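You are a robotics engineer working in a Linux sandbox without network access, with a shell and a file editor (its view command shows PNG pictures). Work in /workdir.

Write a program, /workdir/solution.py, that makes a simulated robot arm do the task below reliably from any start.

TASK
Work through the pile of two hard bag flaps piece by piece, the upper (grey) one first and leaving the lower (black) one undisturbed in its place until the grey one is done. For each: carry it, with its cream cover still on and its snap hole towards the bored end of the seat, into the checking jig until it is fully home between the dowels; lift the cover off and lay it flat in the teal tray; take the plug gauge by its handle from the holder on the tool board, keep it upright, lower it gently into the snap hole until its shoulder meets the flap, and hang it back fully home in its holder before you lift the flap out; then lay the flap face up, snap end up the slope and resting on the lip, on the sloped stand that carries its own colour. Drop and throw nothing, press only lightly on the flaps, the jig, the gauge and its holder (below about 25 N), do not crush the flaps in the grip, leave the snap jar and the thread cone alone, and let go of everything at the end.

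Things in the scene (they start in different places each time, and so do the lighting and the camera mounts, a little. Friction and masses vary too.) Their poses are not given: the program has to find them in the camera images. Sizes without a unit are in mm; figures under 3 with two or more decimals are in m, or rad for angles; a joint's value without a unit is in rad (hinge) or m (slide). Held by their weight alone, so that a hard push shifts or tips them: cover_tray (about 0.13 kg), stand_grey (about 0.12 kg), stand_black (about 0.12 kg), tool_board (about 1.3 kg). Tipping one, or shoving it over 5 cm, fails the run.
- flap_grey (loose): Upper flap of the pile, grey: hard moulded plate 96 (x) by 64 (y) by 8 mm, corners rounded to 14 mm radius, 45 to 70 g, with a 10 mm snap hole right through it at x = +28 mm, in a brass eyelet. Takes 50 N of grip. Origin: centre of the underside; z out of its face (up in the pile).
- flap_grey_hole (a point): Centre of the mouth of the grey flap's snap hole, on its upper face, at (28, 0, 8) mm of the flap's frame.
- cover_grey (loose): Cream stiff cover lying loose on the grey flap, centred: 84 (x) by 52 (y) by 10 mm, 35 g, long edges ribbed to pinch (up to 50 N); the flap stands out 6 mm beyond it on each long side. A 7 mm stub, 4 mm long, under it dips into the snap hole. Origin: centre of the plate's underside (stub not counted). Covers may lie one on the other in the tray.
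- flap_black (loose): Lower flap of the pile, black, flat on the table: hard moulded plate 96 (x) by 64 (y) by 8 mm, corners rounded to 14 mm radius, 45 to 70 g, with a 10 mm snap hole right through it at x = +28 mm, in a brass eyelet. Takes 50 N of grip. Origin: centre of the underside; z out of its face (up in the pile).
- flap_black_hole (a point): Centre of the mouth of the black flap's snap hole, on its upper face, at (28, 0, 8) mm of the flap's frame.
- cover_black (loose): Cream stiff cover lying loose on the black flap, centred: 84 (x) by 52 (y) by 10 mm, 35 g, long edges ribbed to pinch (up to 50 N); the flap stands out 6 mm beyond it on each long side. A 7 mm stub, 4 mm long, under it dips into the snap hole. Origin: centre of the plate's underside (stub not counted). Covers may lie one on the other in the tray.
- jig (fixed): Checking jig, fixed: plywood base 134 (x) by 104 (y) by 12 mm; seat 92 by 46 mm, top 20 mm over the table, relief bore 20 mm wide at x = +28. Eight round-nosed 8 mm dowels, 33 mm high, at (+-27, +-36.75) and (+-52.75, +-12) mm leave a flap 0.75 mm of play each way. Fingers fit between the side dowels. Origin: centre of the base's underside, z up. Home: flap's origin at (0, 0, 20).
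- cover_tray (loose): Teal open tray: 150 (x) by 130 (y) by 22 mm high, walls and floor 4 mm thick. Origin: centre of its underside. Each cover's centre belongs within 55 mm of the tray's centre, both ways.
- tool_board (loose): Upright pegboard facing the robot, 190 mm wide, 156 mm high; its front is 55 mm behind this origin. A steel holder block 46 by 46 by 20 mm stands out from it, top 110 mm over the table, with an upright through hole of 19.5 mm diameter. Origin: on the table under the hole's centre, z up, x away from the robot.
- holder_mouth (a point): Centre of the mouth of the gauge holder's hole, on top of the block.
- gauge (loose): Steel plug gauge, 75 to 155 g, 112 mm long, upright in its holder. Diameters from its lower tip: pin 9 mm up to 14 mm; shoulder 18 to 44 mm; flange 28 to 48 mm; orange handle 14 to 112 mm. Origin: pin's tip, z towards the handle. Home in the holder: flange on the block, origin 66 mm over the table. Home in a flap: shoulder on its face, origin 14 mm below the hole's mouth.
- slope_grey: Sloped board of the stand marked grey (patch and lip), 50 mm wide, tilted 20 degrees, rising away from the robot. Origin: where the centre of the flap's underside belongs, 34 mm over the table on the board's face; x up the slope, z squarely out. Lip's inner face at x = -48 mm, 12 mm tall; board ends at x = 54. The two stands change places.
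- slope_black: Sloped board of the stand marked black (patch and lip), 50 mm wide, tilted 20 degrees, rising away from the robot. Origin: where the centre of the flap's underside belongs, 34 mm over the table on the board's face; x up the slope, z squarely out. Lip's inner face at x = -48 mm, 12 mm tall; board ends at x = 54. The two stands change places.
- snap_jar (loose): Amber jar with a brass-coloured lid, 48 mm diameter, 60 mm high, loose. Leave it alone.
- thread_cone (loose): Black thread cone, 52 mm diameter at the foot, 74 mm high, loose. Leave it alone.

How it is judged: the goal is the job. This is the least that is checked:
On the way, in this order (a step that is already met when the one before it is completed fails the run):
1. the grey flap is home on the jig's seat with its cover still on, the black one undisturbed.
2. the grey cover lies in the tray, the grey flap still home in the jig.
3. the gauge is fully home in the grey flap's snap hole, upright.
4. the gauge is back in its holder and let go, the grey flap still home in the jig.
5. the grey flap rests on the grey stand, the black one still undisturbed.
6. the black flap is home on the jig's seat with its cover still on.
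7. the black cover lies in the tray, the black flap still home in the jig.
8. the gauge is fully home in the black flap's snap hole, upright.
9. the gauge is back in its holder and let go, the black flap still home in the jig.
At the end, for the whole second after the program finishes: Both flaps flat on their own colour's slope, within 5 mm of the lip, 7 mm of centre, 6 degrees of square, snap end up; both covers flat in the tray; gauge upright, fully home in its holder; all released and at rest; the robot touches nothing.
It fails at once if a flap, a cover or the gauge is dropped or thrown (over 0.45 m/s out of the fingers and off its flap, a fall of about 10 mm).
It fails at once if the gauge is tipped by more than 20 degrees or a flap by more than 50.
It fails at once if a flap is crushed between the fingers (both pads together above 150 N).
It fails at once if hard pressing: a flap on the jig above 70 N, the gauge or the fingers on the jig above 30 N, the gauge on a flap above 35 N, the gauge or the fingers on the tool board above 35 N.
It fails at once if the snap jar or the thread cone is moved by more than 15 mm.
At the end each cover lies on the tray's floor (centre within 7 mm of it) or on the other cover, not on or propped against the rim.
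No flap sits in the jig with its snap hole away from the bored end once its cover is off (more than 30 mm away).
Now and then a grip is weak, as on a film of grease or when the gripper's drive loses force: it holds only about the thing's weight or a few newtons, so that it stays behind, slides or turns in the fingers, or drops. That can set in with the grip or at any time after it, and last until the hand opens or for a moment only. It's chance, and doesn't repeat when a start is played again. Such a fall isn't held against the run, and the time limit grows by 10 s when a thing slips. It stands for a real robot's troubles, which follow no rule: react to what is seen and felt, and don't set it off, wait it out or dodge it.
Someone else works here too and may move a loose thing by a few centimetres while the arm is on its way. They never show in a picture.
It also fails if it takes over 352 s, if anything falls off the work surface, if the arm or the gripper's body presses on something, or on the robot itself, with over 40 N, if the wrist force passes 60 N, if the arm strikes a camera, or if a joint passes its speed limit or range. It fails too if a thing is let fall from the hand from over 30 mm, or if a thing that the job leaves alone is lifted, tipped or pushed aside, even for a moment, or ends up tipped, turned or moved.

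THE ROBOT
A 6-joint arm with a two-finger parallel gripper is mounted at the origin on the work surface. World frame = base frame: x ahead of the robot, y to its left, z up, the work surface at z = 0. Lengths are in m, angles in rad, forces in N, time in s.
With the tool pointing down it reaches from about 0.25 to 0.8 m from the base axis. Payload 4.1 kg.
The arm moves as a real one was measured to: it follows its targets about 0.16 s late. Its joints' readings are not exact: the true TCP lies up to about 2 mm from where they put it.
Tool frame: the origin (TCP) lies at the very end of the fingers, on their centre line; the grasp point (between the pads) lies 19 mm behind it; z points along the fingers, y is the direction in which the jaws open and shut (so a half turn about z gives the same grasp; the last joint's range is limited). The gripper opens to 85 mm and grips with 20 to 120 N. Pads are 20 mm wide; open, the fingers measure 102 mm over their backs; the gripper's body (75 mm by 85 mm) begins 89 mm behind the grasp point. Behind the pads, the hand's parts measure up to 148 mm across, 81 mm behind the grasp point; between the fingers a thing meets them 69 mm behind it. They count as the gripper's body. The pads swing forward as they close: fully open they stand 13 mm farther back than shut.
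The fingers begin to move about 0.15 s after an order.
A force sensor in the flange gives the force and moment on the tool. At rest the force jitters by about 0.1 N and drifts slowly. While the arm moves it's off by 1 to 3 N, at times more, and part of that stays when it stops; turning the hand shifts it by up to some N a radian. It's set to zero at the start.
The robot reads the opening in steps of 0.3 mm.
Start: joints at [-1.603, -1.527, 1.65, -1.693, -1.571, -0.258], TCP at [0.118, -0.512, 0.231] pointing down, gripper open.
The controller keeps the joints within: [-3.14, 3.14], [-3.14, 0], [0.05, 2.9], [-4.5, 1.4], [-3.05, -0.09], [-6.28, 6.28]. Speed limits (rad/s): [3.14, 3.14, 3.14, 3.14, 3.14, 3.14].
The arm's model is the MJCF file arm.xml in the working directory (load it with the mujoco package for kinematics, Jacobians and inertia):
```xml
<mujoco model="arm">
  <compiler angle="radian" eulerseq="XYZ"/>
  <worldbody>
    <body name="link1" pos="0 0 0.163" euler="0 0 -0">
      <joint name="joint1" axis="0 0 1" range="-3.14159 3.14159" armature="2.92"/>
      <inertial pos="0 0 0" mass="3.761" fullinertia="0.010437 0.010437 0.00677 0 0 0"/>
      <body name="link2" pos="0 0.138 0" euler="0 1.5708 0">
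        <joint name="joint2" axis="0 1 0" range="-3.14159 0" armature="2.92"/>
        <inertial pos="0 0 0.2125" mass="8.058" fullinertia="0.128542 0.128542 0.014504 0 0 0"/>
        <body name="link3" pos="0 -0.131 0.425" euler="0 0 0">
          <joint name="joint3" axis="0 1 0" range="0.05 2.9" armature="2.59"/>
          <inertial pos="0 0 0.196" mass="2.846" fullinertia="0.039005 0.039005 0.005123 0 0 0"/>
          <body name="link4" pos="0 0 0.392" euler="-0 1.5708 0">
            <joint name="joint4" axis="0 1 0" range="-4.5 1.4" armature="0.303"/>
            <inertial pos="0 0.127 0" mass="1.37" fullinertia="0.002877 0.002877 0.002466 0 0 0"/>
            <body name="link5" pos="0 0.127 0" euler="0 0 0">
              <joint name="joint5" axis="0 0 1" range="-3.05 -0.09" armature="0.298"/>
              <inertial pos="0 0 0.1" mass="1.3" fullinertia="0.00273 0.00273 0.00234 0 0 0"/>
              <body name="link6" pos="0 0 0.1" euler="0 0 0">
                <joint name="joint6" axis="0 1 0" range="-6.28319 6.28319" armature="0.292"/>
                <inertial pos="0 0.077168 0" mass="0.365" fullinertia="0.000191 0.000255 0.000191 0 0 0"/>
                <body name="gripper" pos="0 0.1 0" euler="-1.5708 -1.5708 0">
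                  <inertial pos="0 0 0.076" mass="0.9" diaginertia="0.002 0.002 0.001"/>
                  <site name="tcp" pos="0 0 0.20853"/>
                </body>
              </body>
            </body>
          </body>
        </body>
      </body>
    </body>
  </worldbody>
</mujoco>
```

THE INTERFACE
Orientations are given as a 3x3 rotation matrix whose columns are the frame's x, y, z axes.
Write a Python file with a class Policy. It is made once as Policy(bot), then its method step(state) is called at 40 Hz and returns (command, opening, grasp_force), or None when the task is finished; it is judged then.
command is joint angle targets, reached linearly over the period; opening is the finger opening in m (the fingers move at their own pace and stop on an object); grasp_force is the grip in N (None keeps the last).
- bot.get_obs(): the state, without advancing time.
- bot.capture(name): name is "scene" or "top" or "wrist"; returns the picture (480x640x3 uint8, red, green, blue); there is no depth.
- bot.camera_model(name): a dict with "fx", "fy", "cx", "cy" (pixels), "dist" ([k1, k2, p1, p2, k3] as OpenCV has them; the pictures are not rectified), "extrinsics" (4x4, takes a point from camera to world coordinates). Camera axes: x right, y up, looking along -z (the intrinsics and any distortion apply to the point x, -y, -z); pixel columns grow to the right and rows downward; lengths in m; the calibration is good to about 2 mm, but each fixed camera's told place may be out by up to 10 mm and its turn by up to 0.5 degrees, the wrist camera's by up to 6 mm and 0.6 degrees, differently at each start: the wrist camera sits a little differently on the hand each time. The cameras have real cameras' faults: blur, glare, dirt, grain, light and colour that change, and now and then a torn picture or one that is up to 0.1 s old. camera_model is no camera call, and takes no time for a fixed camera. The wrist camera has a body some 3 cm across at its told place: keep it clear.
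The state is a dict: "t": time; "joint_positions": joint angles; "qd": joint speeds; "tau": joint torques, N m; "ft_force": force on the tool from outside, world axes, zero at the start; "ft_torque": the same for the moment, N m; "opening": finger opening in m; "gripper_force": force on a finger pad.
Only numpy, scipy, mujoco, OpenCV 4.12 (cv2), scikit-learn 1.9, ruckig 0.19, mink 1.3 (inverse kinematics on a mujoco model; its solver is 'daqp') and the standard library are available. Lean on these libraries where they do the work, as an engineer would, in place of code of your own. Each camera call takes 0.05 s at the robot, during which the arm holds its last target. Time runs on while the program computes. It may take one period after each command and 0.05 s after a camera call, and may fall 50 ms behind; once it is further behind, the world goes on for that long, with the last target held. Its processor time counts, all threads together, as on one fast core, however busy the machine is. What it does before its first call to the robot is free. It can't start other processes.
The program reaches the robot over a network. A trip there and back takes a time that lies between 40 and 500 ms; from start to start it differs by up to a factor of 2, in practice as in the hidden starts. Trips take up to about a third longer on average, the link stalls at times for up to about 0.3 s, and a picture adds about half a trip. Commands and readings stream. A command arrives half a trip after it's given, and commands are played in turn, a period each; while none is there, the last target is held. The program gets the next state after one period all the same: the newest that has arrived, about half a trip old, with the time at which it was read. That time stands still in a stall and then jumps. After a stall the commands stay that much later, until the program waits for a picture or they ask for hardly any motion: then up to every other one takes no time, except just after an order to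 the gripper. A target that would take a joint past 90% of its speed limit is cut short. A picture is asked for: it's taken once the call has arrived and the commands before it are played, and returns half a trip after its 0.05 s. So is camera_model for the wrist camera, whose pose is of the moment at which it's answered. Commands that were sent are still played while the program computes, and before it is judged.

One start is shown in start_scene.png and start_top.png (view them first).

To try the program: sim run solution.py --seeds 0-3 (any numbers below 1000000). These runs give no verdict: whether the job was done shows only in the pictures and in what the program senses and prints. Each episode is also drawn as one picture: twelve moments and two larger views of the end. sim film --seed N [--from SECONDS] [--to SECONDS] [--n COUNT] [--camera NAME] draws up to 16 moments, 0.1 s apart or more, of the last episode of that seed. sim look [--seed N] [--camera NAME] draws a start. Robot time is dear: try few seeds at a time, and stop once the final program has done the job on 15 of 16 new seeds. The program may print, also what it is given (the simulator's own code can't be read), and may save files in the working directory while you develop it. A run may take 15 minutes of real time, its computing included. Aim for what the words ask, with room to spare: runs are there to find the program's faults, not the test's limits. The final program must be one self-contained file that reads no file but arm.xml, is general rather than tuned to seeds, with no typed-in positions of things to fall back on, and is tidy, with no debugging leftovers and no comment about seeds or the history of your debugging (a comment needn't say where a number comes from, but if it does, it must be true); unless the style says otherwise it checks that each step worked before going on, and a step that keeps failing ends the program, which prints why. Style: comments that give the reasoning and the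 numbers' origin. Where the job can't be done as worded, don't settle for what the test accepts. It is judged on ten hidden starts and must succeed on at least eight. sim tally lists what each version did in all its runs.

```bash
cd /workdir; ls -la; sim --help; nproc; python -V; cat arm.xml | head -5
```

View /workdir/start_scene.png

View /workdir/start_top.png

```text
total 676
drwxr-xr-x  3 agent agent   4096 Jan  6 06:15 .
drwxr-xr-x 23 root  root    4096 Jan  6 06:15 ..
-rw-r--r--  1 agent agent   1909 Jan  1  1970 arm.xml
drwxr-xr-x  2 agent agent   4096 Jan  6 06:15 pics
-rw-r--r--  1 agent agent 412090 Jan  1  1970 start_scene.png
-rw-r--r--  1 agent agent 261272 Jan  1  1970 start_top.png
usage: sim [-h] {run,look,film,tally} ...

positional arguments:
  {run,look,film,tally}

options:
  -h, --help            show this help message and exit
4
Python 3.13.15
<mujoco model="arm">
  <compiler angle="radian" eulerseq="XYZ"/>
  <worldbody>
    <body name="link1" pos="0 0 0.163" euler="0 0 -0">
      <joint name="joint1" axis="0 0 1" range="-3.14159 3.14159" armature="2.92"/>
```

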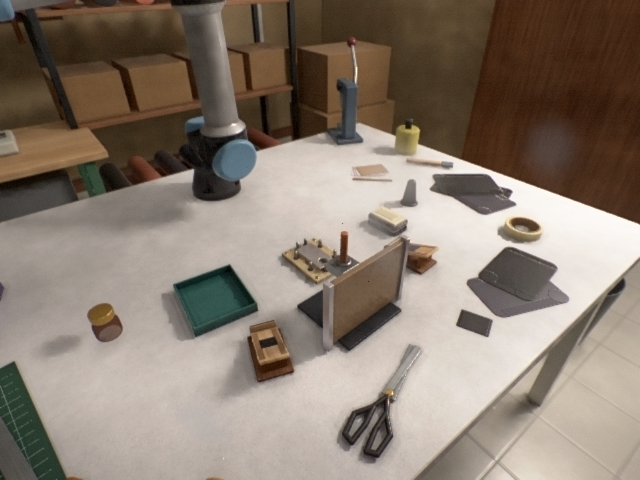

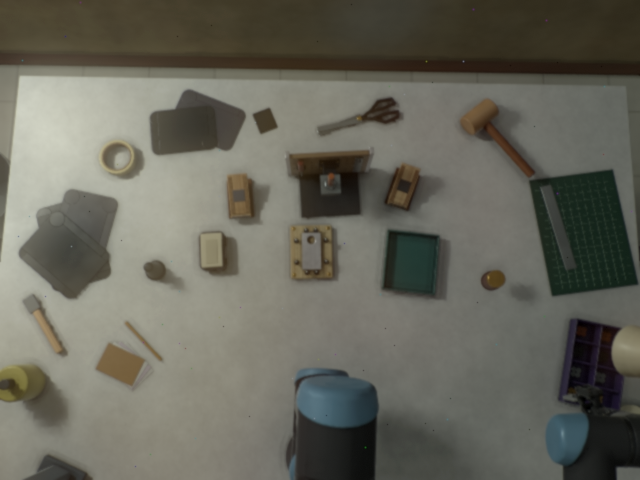

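```bash
cd /workdir; ls -la pics; for c in run look film tally; do sim $c --help; done; sim tally
```

```bash
cd /workdir; for s in 1 2 3 4 5 6; do sim look --seed $s --camera top; done; sim look --seed 1 --camera wrist; ls pics
```

```text
total 8
drwxr-xr-x 2 agent agent 4096 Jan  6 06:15 .
drwxr-xr-x 3 agent agent 4096 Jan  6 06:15 ..
usage: sim run [-h] [--seeds SEEDS] [--film] program

positional arguments:
  program

options:
  -h, --help     show this help message and exit
  --seeds SEEDS
  --film
usage: sim look [-h] [--seed SEED] [--camera CAMERA]

options:
  -h, --help       show this help message and exit
  --seed SEED
  --camera CAMERA
usage: sim film [-h] [--seed SEED] [--from START] [--to STOP] [--n N]
                [--camera CAMERA]

options:
  -h, --help       show this help message and exit
  --seed SEED
  --from START
  --to STOP
  --n N
  --camera CAMERA
usage: sim tally [-h] [program]

positional arguments:
  program

options:
  -h, --help  show this help message and exit
no runs yet
```

```text
picture: /workdir/pics/look_1.png
picture: /workdir/pics/look_2.png
picture: /workdir/pics/look_3.png
picture: /workdir/pics/look_4.png
picture: /workdir/pics/look_5.png
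picture: /workdir/pics/look_6.png
picture: /workdir/pics/look_7.png
look_1.png
look_2.png
look_3.png
look_4.png
look_5.png
look_6.png
look_7.png
```

```bash
cd /workdir; python -c "
import cv2,numpy as np
ims=[cv2.imread(f'pics/look_{i}.png') for i in range(1,8)]
print([i.shape for i in ims])
cv2.imwrite('pics/m.png',np.vstack([np.hstack(ims[0:3]),np.hstack(ims[3:6])]))
"
```

View /workdir/pics/m.png

View /workdir/pics/look_7.png

```text
[(480, 640, 3), (480, 640, 3), (480, 640, 3), (480, 640, 3), (480, 640, 3), (480, 640, 3), (480, 640, 3)]
```

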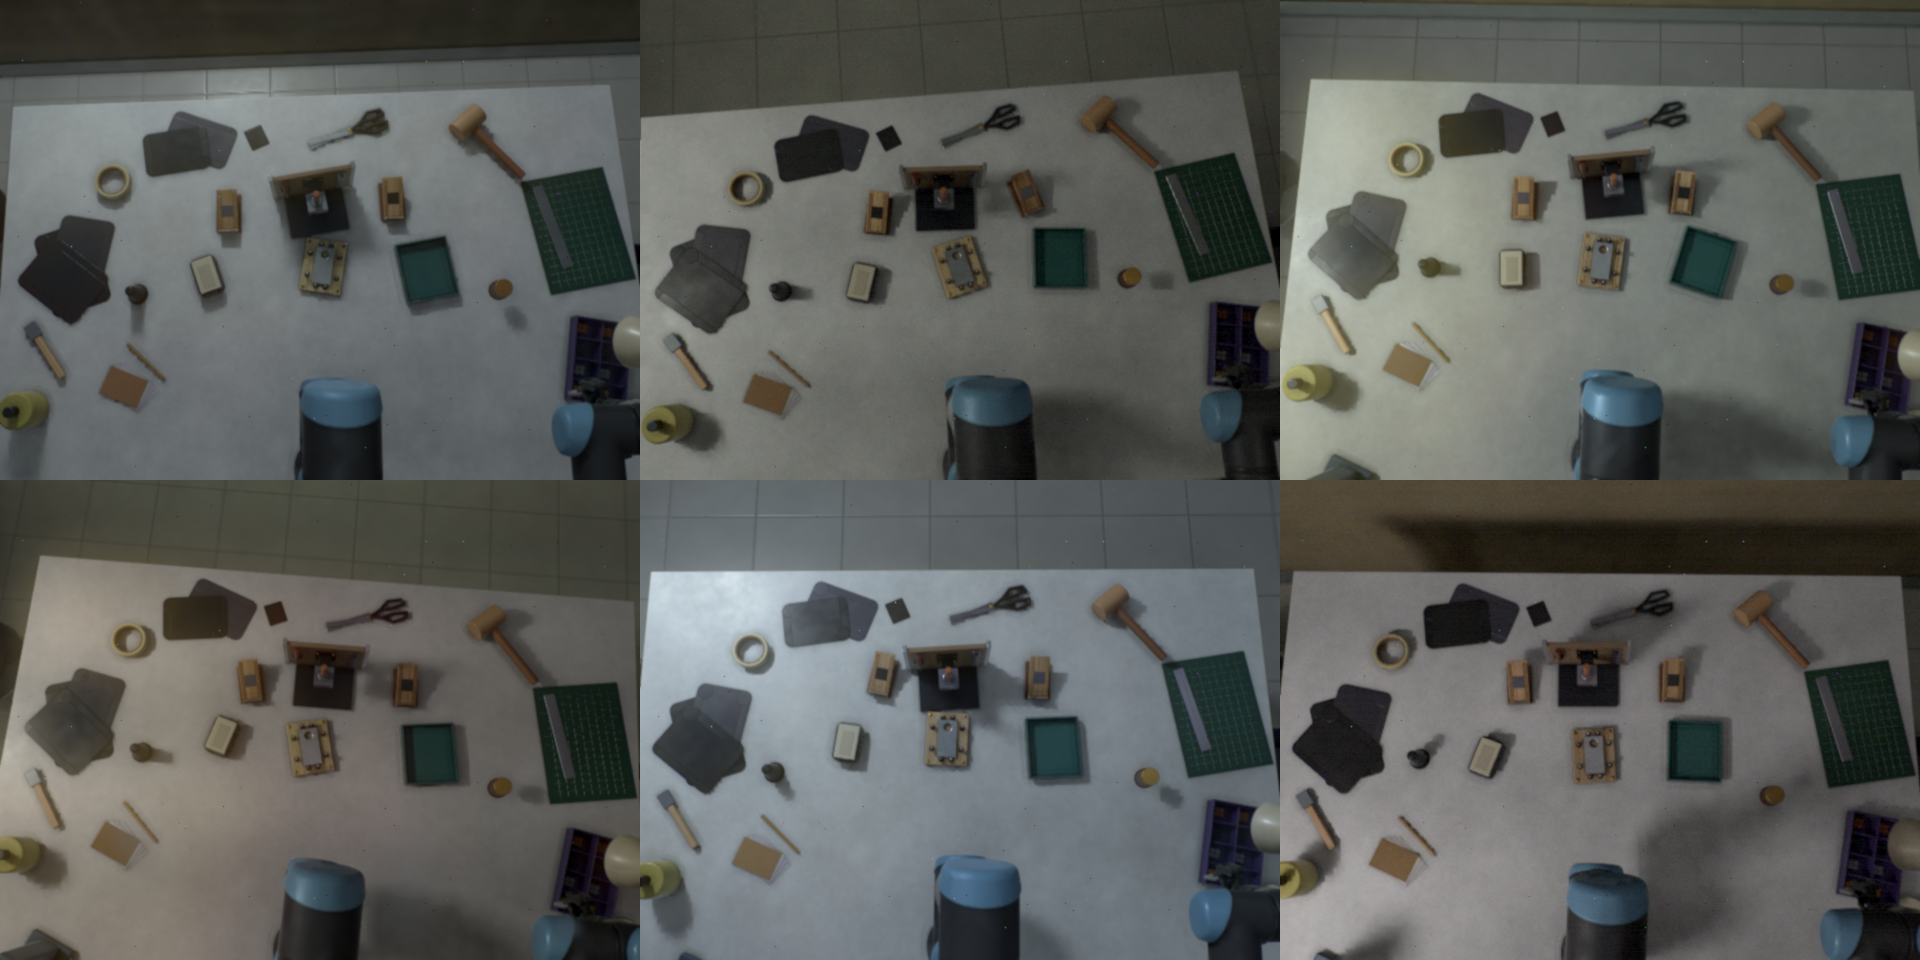

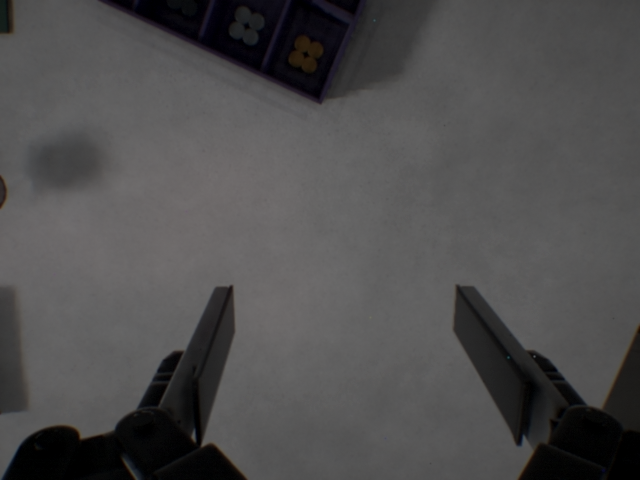

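```bash
cd /workdir; mkdir -p dev data; cat > dev/p0.py <<'E'
import numpy as np, mujoco, time
np.set_printoptions(precision=4,suppress=True,linewidth=150)
class Policy:
    def __init__(s,bot):
        s.b=bot; s.n=0
        m=mujoco.MjModel.from_xml_path('arm.xml'); d=mujoco.MjData(m)
        o=bot.get_obs(); print(o)
        d.qpos[:]=o['joint_positions']; mujoco.mj_kinematics(m,d)
        T=np.eye(4);T[:3,:3]=d.site_xmat[0].reshape(3,3);T[:3,3]=d.site_xpos[0]; print(T)
        for c in ['scene','top','wrist']:
            cm=bot.camera_model(c); print(c,cm, bot.get_obs()['t'])
        print(np.linalg.inv(T)@np.array(cm['extrinsics']))
        for c in ['scene','top','wrist']:
            bot.capture(c); print(bot.get_obs()['t'])
        s.q=np.array(o['joint_positions'])
    def step(s,st):
        s.n+=1
        print(round(st['t'],3),st['joint_positions'],st['ft_force'],st['ft_torque'],st['opening'],st['gripper_force'])
        if s.n>70: return None
        return s.q,0.0,20
E
time sim run dev/p0.py --seeds 1
```

```text
seed 1: ran (4.19 s)
  peaks (forces smoothed over 0.04 s; joint_speed as a share of its limit): {'wrist_N': 0.18, 'joint_speed': 0.0}
  printed:
    {'t': 0.0, 'joint_positions': array([-1.6031, -1.5271,  1.6496, -1.6932, -1.5708, -0.2581]), 'qd': array([-0.0001,  0.0002, -0.0004, -0.0003,  0.0007,  0.0006]), 'tau': array([  0.0119, -24.8626, -22.9605,  -2.5293,   0.0069,   0.0106]), 'ft_force': array([0., 0., 0.]), 'ft_torque': array([0.0112, 0.0075, 0.0042]), 'gripper_force': 0.0, 'opening': 0.085344}
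    [[ 0.2239 -0.9746 -0.      0.1175]
     [-0.9746 -0.2239  0.0001 -0.5117]
     [-0.0001 -0.     -1.      0.2311]
     [ 0.      0.      0.      1.    ]]
    scene {'fx': 380.72, 'fy': 380.34, 'cx': 312.84, 'cy': 238.35, 'dist': array([0., 0., 0., 0., 0.]), 'extrinsics': array([[ 0.6397, -0.4337,  0.6346,  1.0378],
           [ 0.7686,  0.3502, -0.5354, -0.4272],
           [ 0.01  ,  0.8303,  0.5573,  0.5405],
           [ 0.    ,  0.    ,  0.    ,  1.    ]])} 0.0
    top {'fx': 610.8933333333333, 'fy': 610.72, 'cx': 317.3533333333333, 'cy': 242.08666666666667, 'dist': array([0., 0., 0., 0., 0.]), 'extrinsics': array([[-0.0369,  0.9784, -0.2033,  0.2198],
           [-0.9992, -0.0385, -0.0042,  0.01  ],
           [-0.012 ,  0.203 ,  0.9791,  1.512 ],
           [ 0.    ,  0.    ,  0.    ,  1.    ]])} 0.0
    wrist {'fx': 485.0, 'fy': 485.0, 'cx': 310.5, 'cy': 219.0, 'dist': array([ 0.16, -0.22,  0.  ,  0.  ,  0.  ]), 'extrinsics': array([[-0.9747,  0.2143,  0.0634,  0.152 ],
           [-0.2235, -0.9358, -0.2726, -0.5894],
           [ 0.0009, -0.2799,  0.96  ,  0.4197],
           [ 0.    ,  0.    ,  0.    ,  1.    ]])} 0.0833
    [[-0.0004  0.9601  0.2798  0.0835]
     [ 1.      0.0007 -0.0008 -0.0162]
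     [-0.001   0.2798 -0.9601 -0.1886]
     [ 0.      0.      0.      1.    ]]
    0.375
    0.6833
    0.9667
    0.967 [-1.6031 -1.5271  1.6496 -1.6932 -1.5708 -0.2581] [-0.0803  0.1711  0.0789] [ 0.0061  0.0028 -0.0069] 0.085344 0.0
    0.992 [-1.6031 -1.5271  1.6496 -1.6932 -1.5708 -0.2581] [-0.0581  0.0132 -0.2458] [0.0072 0.0022 0.0001] 0.085344 0.0
    1.008 [-1.6031 -1.5271  1.6496 -1.6932 -1.5708 -0.2581] [-0.0775 -0.0156 -0.0005] [-0.0003 -0.0061  0.0099] 0.085344 0.0
    1.05 [-1.6031 -1.5271  1.6496 -1.6932 -1.5708 -0.2581] [ 0.0395 -0.055  -0.0407] [0.0052 0.0075 0.0018] 0.085344 0.0
    1.075 [-1.6031 -1.5271  1.6496 -1.6932 -1.5708 -0.2581] [0.0517 0.1773 0.0729] [ 0.0013  0.0091 -0.0029] 0.085344 0.0
    1.1 [-1.6031 -1.5271  1.6496 -1.6932 -1.5708 -0.2581] [-0.1109 -0.0335  0.0669] [-0.0019  0.0034  0.0031] 0.085344 0.0
    1.117 [-1.6031 -1.5271  1.6496 -1.6932 -1.5708 -0.2581] [0.0479 0.0457 0.0663] [-0.0068 -0.0045  0.0016] 0.085344 0.0
    1.142 [-1.6031 -1.5271  1.6496 -1.6932 -1.5708 -0.2581] [-0.1829 -0.0252 -0.138 ] [0.0034 0.0126 0.0051] 0.085344 0.0
    1.167 [-1.6031 -1.5271  1.6496 -1.6932 -1.5708 -0.2581] [-0.1764  0.2513  0.0997] [-0.0061 -0.0035  0.0002] 0.085344 0.0
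    1.192 [-1.6031 -1.5271  1.6496 -1.6932 -1.5708 -0.2581] [-0.1749 -0.0233 -0.0889] [ 0.006  -0.0009 -0.0056] 0.085344 0.0
    1.225 [-1.6031 -1.5271  1.6496 -1.6932 -1.5708 -0.2581] [-0.0926 -0.0774 -0.0221] [ 0.0087  0.0173 -0.0008] 0.085344 0.0
    1.25 [-1.6031 -1.5271  1.6496 -1.6932 -1.5708 -0.2581] [ 0.0385 -0.1178  0.172 ] [ 0.0157 -0.0058 -0.0015] 0.085344 0.0
    1.275 [-1.6031 -1.5271  1.6496 -1.6932 -1.5708 -0.2581] [-0.0581  0.0164  0.1331] [-0.012   0.0113  0.0031] 0.085344 0.0
    1.3 [-1.6031 -1.5271  1.6496 -1.6932 -1.5708 -0.2581] [-0.055  -0.1574 -0.0071] [-0.0075 -0.0053 -0.0083] 0.08305799999999999 0.0
    1.317 [-1.6031 -1.5271  1.6496 -1.6932 -1.5708 -0.2581] [-0.0741 -0.0905 -0.078 ] [-0.0079  0.0132 -0.0043] 0.080772 0.0
    1.333 [-1.6031 -1.5271  1.6496 -1.6932 -1.5708 -0.2581] [-0.0752  0.0327 -0.0179] [-0.0288 -0.0094 -0.0067] 0.078232 0.0
    1.358 [-1.6031 -1.5271  1.6496 -1.6932 -1.5708 -0.2581] [-0.101  -0.0413 -0.2094] [-0.017   0.003   0.0046] 0.074422 0.0
    1.367 [-1.6031 -1.5271  1.6496 -1.6932 -1.5708 -0.2581] [-0.2224 -0.0856  0.0834] [-0.0079 -0.0006  0.0057] 0.073152 0.0
    1.392 [-1.6031 -1.5271  1.6496 -1.6932 -1.5708 -0.2581] [ 0.0425 -0.3048  0.0302] [-0.0227  0.0035 -0.0045] 0.069596 0.0
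    1.45 [-1.6031 -1.5271  1.6496 -1.6932 -1.5708 -0.2581] [-0.0071  0.0262 -0.0649] [-0.0062 -0.003  -0.012 ] 0.060705999999999996 0.0
    1.467 [-1.6031 -1.5271  1.6496 -1.6932 -1.5708 -0.2581] [0.042  0.0712 0.0661] [-0.003  -0.0034 -0.015 ] 0.058165999999999995 0.0
    1.467 [-1.6031 -1.5271  1.6496 -1.6932 -1.5708 -0.2581] [0.042  0.0712 0.0661] [-0.003  -0.0034 -0.015 ] 0.058165999999999995 0.0
    1.525 [-1.6031 -1.5271  1.6496 -1.6932 -1.5708 -0.2581] [ 0.0539 -0.0631  0.0861] [-0.0094 -0.0029 -0.0014] 0.04953 0.0
    1.542 [-1.6031 -1.5271  1.6496 -1.6932 -1.5708 -0.2581] [0.0615 0.0598 0.1328] [-0.0008 -0.0004 -0.0143] 0.04699 0.0
    1.575 [-1.6031 -1.5271  1.6496 -1.6932 -1.5708 -0.2581] [ 0.0661 -0.0191  0.0128] [-0.0185 -0.0034 -0.0106] 0.041909999999999996 0.0
    1.6 [-1.6031 -1.5271  1.6496 -1.6932 -1.5708 -0.2581] [-0.1841 -0.1412  0.0428] [ 0.0031 -0.0109  0.0002] 0.038354 0.0
    1.625 [-1.6031 -1.5271  1.6496 -1.6932 -1.5708 -0.2581] [-0.0785 -0.0786  0.2483] [ 0.0013 -0.0035 -0.0003] 0.034544 0.0
    1.65 [-1.6031 -1.5271  1.6496 -1.6932 -1.5708 -0.2581] [-0.0445  0.067   0.1958] [-0.0053 -0.0022  0.0011] 0.030734 0.0
    1.675 [-1.6031 -1.5271  1.6496 -1.6932 -1.5708 -0.2581] [-0.1835 -0.0206 -0.0204] [ 0.0105 -0.0115  0.0016] 0.026924 0.0
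    1.7 [-1.6031 -1.5271  1.6496 -1.6932 -1.5708 -0.2581] [-0.0527  0.0101  0.1484] [-0.0116  0.0097  0.008 ] 0.023368 0.0
    1.725 [-1.6031 -1.5271  1.6496 -1.6932 -1.5708 -0.2581] [-0.0661 -0.0729  0.138 ] [-0.0085 -0.0106 -0.0093] 0.019558 0.0
    1.75 [-1.6031 -1.5271  1.6496 -1.6932 -1.5708 -0.2581] [-0.0571 -0.0276  0.2766] [-0.0022  0.0087  0.0019] 0.015747999999999998 0.0
    1.775 [-1.6031 -1.5271  1.6496 -1.6932 -1.5708 -0.2581] [-0.0388  0.0971  0.2114] [ 0.003  -0.0042  0.0154] 0.011937999999999999 0.0
    1.8 [-1.6031 -1.5271  1.6496 -1.6932 -1.5708 -0.2581] [-0.0442 -0.1239  0.3777] [ 0.0141 -0.0059 -0.0144] 0.008128 0.0
    1.817 [-1.6031 -1.5271  1.6496 -1.6932 -1.5708 -0.2581] [-0.0843 -0.0753  0.0611] [ 0.0051 -0.0064 -0.0103] 0.005842 0.0
    1.842 [-1.6031 -1.5271  1.6496 -1.6932 -1.5708 -0.2581] [-0.0358  0.0225  0.2047] [-0.0047  0.0022  0.0018] 0.002032 0.0
    1.875 [-1.6031 -1.5271  1.6496 -1.6932 -1.5708 -0.2581] [ 0.1575 -0.0458  0.0511] [-0.01    0.0121 -0.0078] 0.000254 0.0
    1.9 [-1.6031 -1.5271  1.6496 -1.6932 -1.5708 -0.2581] [ 0.173  -0.0291  0.1683] [-0.0129 -0.0037 -0.0057] 0.0 0.0
    1.925 [-1.6031 -1.5271  1.6496 -1.6932 -1.5708 -0.2581] [-0.1243 -0.1619  0.2083] [-0.0083  0.0092  0.0027] 0.0 0.0
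    1.95 [-1.6031 -1.5271  1.6496 -1.6932 -1.5708 -0.2581] [-0.0105  0.0384  0.175 ] [ 0.0057 -0.002   0.0136] 0.0 0.0
    1.975 [-1.6031 -1.5271  1.6496 -1.6932 -1.5708 -0.2581] [-0.0381 -0.1711  0.1698] [-0.008  -0.0022  0.0111] 0.0 0.0
    2.0 [-1.6031 -1.5271  1.6496 -1.6932 -1.5708 -0.2581] [-0.0206 -0.0825  0.2199] [-0.0214  0.0019 -0.0006] 0.0 0.0
    2.025 [-1.6031 -1.5271  1.6496 -1.6932 -1.5708 -0.2581] [-0.0895 -0.0582  0.2202] [-0.0078  0.0079 -0.0033] 0.0 0.0
    2.042 [-1.6031 -1.5271  1.6496 -1.6932 -1.5708 -0.2581] [-0.0645  0.1111  0.2299] [-0.0056 -0.0015 -0.0051] 0.0 0.0
    2.075 [-1.6031 -1.5271  1.6496 -1.6932 -1.5708 -0.2581] [-0.0441 -0.0461  0.1684] [ 0.0077  0.0037 -0.0017] 0.0 0.0
    2.1 [-1.6031 -1.5271  1.6496 -1.6932 -1.5708 -0.2581] [0.0108 0.0262 0.613 ] [-0.0046 -0.0053 -0.0079] 0.0 0.0
    2.117 [-1.6031 -1.5271  1.6496 -1.6932 -1.5708 -0.2581] [-0.0699 -0.0328  0.1816] [-0.0006  0.0069  0.0099] 0.0 0.0
    2.142 [-1.6031 -1.5271  1.6496 -1.6932 -1.5708 -0.2581] [-0.067   0.2302  0.3394] [-0.0044  0.0112  0.0017] 0.0 0.0
    2.167 [-1.6031 -1.5271  1.6496 -1.6932 -1.5708 -0.2581] [-0.0231  0.0553  0.2247] [-0.0091 -0.0022 -0.0057] 0.0 0.0
    2.192 [-1.6031 -1.5271  1.6496 -1.6932 -1.5708 -0.2581] [-0.1431  0.0138  0.3515] [-0.0119 -0.0126 -0.0024] 0.0 0.0
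    2.217 [-1.6031 -1.5271  1.6496 -1.6932 -1.5708 -0.2581] [-0.1648 -0.245   0.1956] [ 0.0067 -0.0065 -0.0062] 0.0 0.0
    2.25 [-1.6031 -1.5271  1.6496 -1.6932 -1.5708 -0.2581] [-0.1125 -0.0803  0.2537] [-0.0049 -0.0104 -0.0115] 0.0 0.0
    2.275 [-1.6031 -1.5271  1.6496 -1.6932 -1.5708 -0.2581] [-0.0086 -0.0168  0.2547] [-0.0034  0.0024 -0.0025] 0.0 0.0
    2.3 [-1.6031 -1.5271  1.6496 -1.6932 -1.5708 -0.2581] [0.124  0.0882 0.1068] [ 0.0079 -0.0003  0.002 ] 0.0 0.0
    2.317 [-1.6031 -1.5271  1.6496 -1.6932 -1.5708 -0.2581] [0.0432 0.1768 0.2712] [-0.0057  0.0011 -0.0112] 0.0 0.0
    2.342 [-1.6031 -1.5271  1.6496 -1.6932 -1.5708 -0.2581] [-0.2806  0.0046  0.1872] [ 0.0029  0.0042 -0.0097] 0.0 0.0
    2.375 [-1.6031 -1.5271  1.6496 -1.6932 -1.5708 -0.2581] [-0.0182  0.0491  0.1326] [0.0081 0.0133 0.0048] 0.0 0.0
    2.4 [-1.6031 -1.5271  1.6496 -1.6932 -1.5708 -0.2581] [-0.2586 -0.0064  0.3605] [ 0.0086  0.0043 -0.0122] 0.0 0.0
    2.425 [-1.6031 -1.5271  1.6496 -1.6932 -1.5708 -0.2581] [ 0.1279 -0.0273  0.051 ] [-0.0023  0.0083  0.0057] 0.0 0.0
    2.442 [-1.6031 -1.5271  1.6496 -1.6932 -1.5708 -0.2581] [-0.1989  0.2363  0.2483] [-0.0073 -0.0049 -0.0026] 0.0 0.0
    2.467 [-1.6031 -1.5271  1.6496 -1.6932 -1.5708 -0.2581] [-0.0904 -0.106   0.2183] [ 0.0002 -0.003  -0.0177] 0.0 0.0
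    2.492 [-1.6031 -1.5271  1.6496 -1.6932 -1.5708 -0.2581] [-0.1462  0.172   0.1846] [-0.001   0.0133 -0.0148] 0.0 0.0
    2.525 [-1.6031 -1.5271  1.6496 -1.6932 -1.5708 -0.2581] [ 0.0658 -0.007   0.1163] [-0.0071 -0.0007 -0.0067] 0.0 0.0
    2.55 [-1.6031 -1.5271  1.6496 -1.6932 -1.5708 -0.2581] [-0.1075  0.0011  0.2432] [-0.0135  0.0145 -0.0017] 0.0 0.0
    2.567 [-1.6031 -1.5271  1.6496 -1.6932 -1.5708 -0.2581] [-0.2412  0.0798  0.0808] [-0.0108  0.0034  0.006 ] 0.0 0.0
    2.592 [-1.6031 -1.5271  1.6496 -1.6932 -1.5708 -0.2581] [-0.0685  0.13    0.1392] [-0.0105  0.0005 -0.0056] 0.0 0.0
    2.625 [-1.6031 -1.5271  1.6496 -1.6932 -1.5708 -0.2581] [-0.191   0.0958  0.0622] [ 0.0129  0.0061 -0.0096] 0.0 0.0
    2.642 [-1.6031 -1.5271  1.6496 -1.6932 -1.5708 -0.2581] [-0.0329  0.1462  0.2902] [-0.0065 -0.0038 -0.0018] 0.0 0.0
    2.667 [-1.6031 -1.5271  1.6496 -1.6932 -1.5708 -0.2581] [-0.069  -0.0103  0.1203] [-0.0043 -0.0037  0.0011] 0.0 0.0
    2.7 [-1.6031 -1.5271  1.6496 -1.6932 -1.5708 -0.2581] [-0.1832  0.1371  0.264 ] [ 0.0042 -0.0027 -0.0091] 0.0 0.0
    2.725 [-1.6031 -1.5271  1.6496 -1.6932 -1.5708 -0.2581] [-0.123  -0.1354 -0.0121] [-0.0065 -0.009   0.0038] 0.0 0.0
seed 1 drawn, picture: /workdir/pics/film_1_1.png
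1 run

real	0m15.209s
user	0m0.046s
sys	0m0.005s
```

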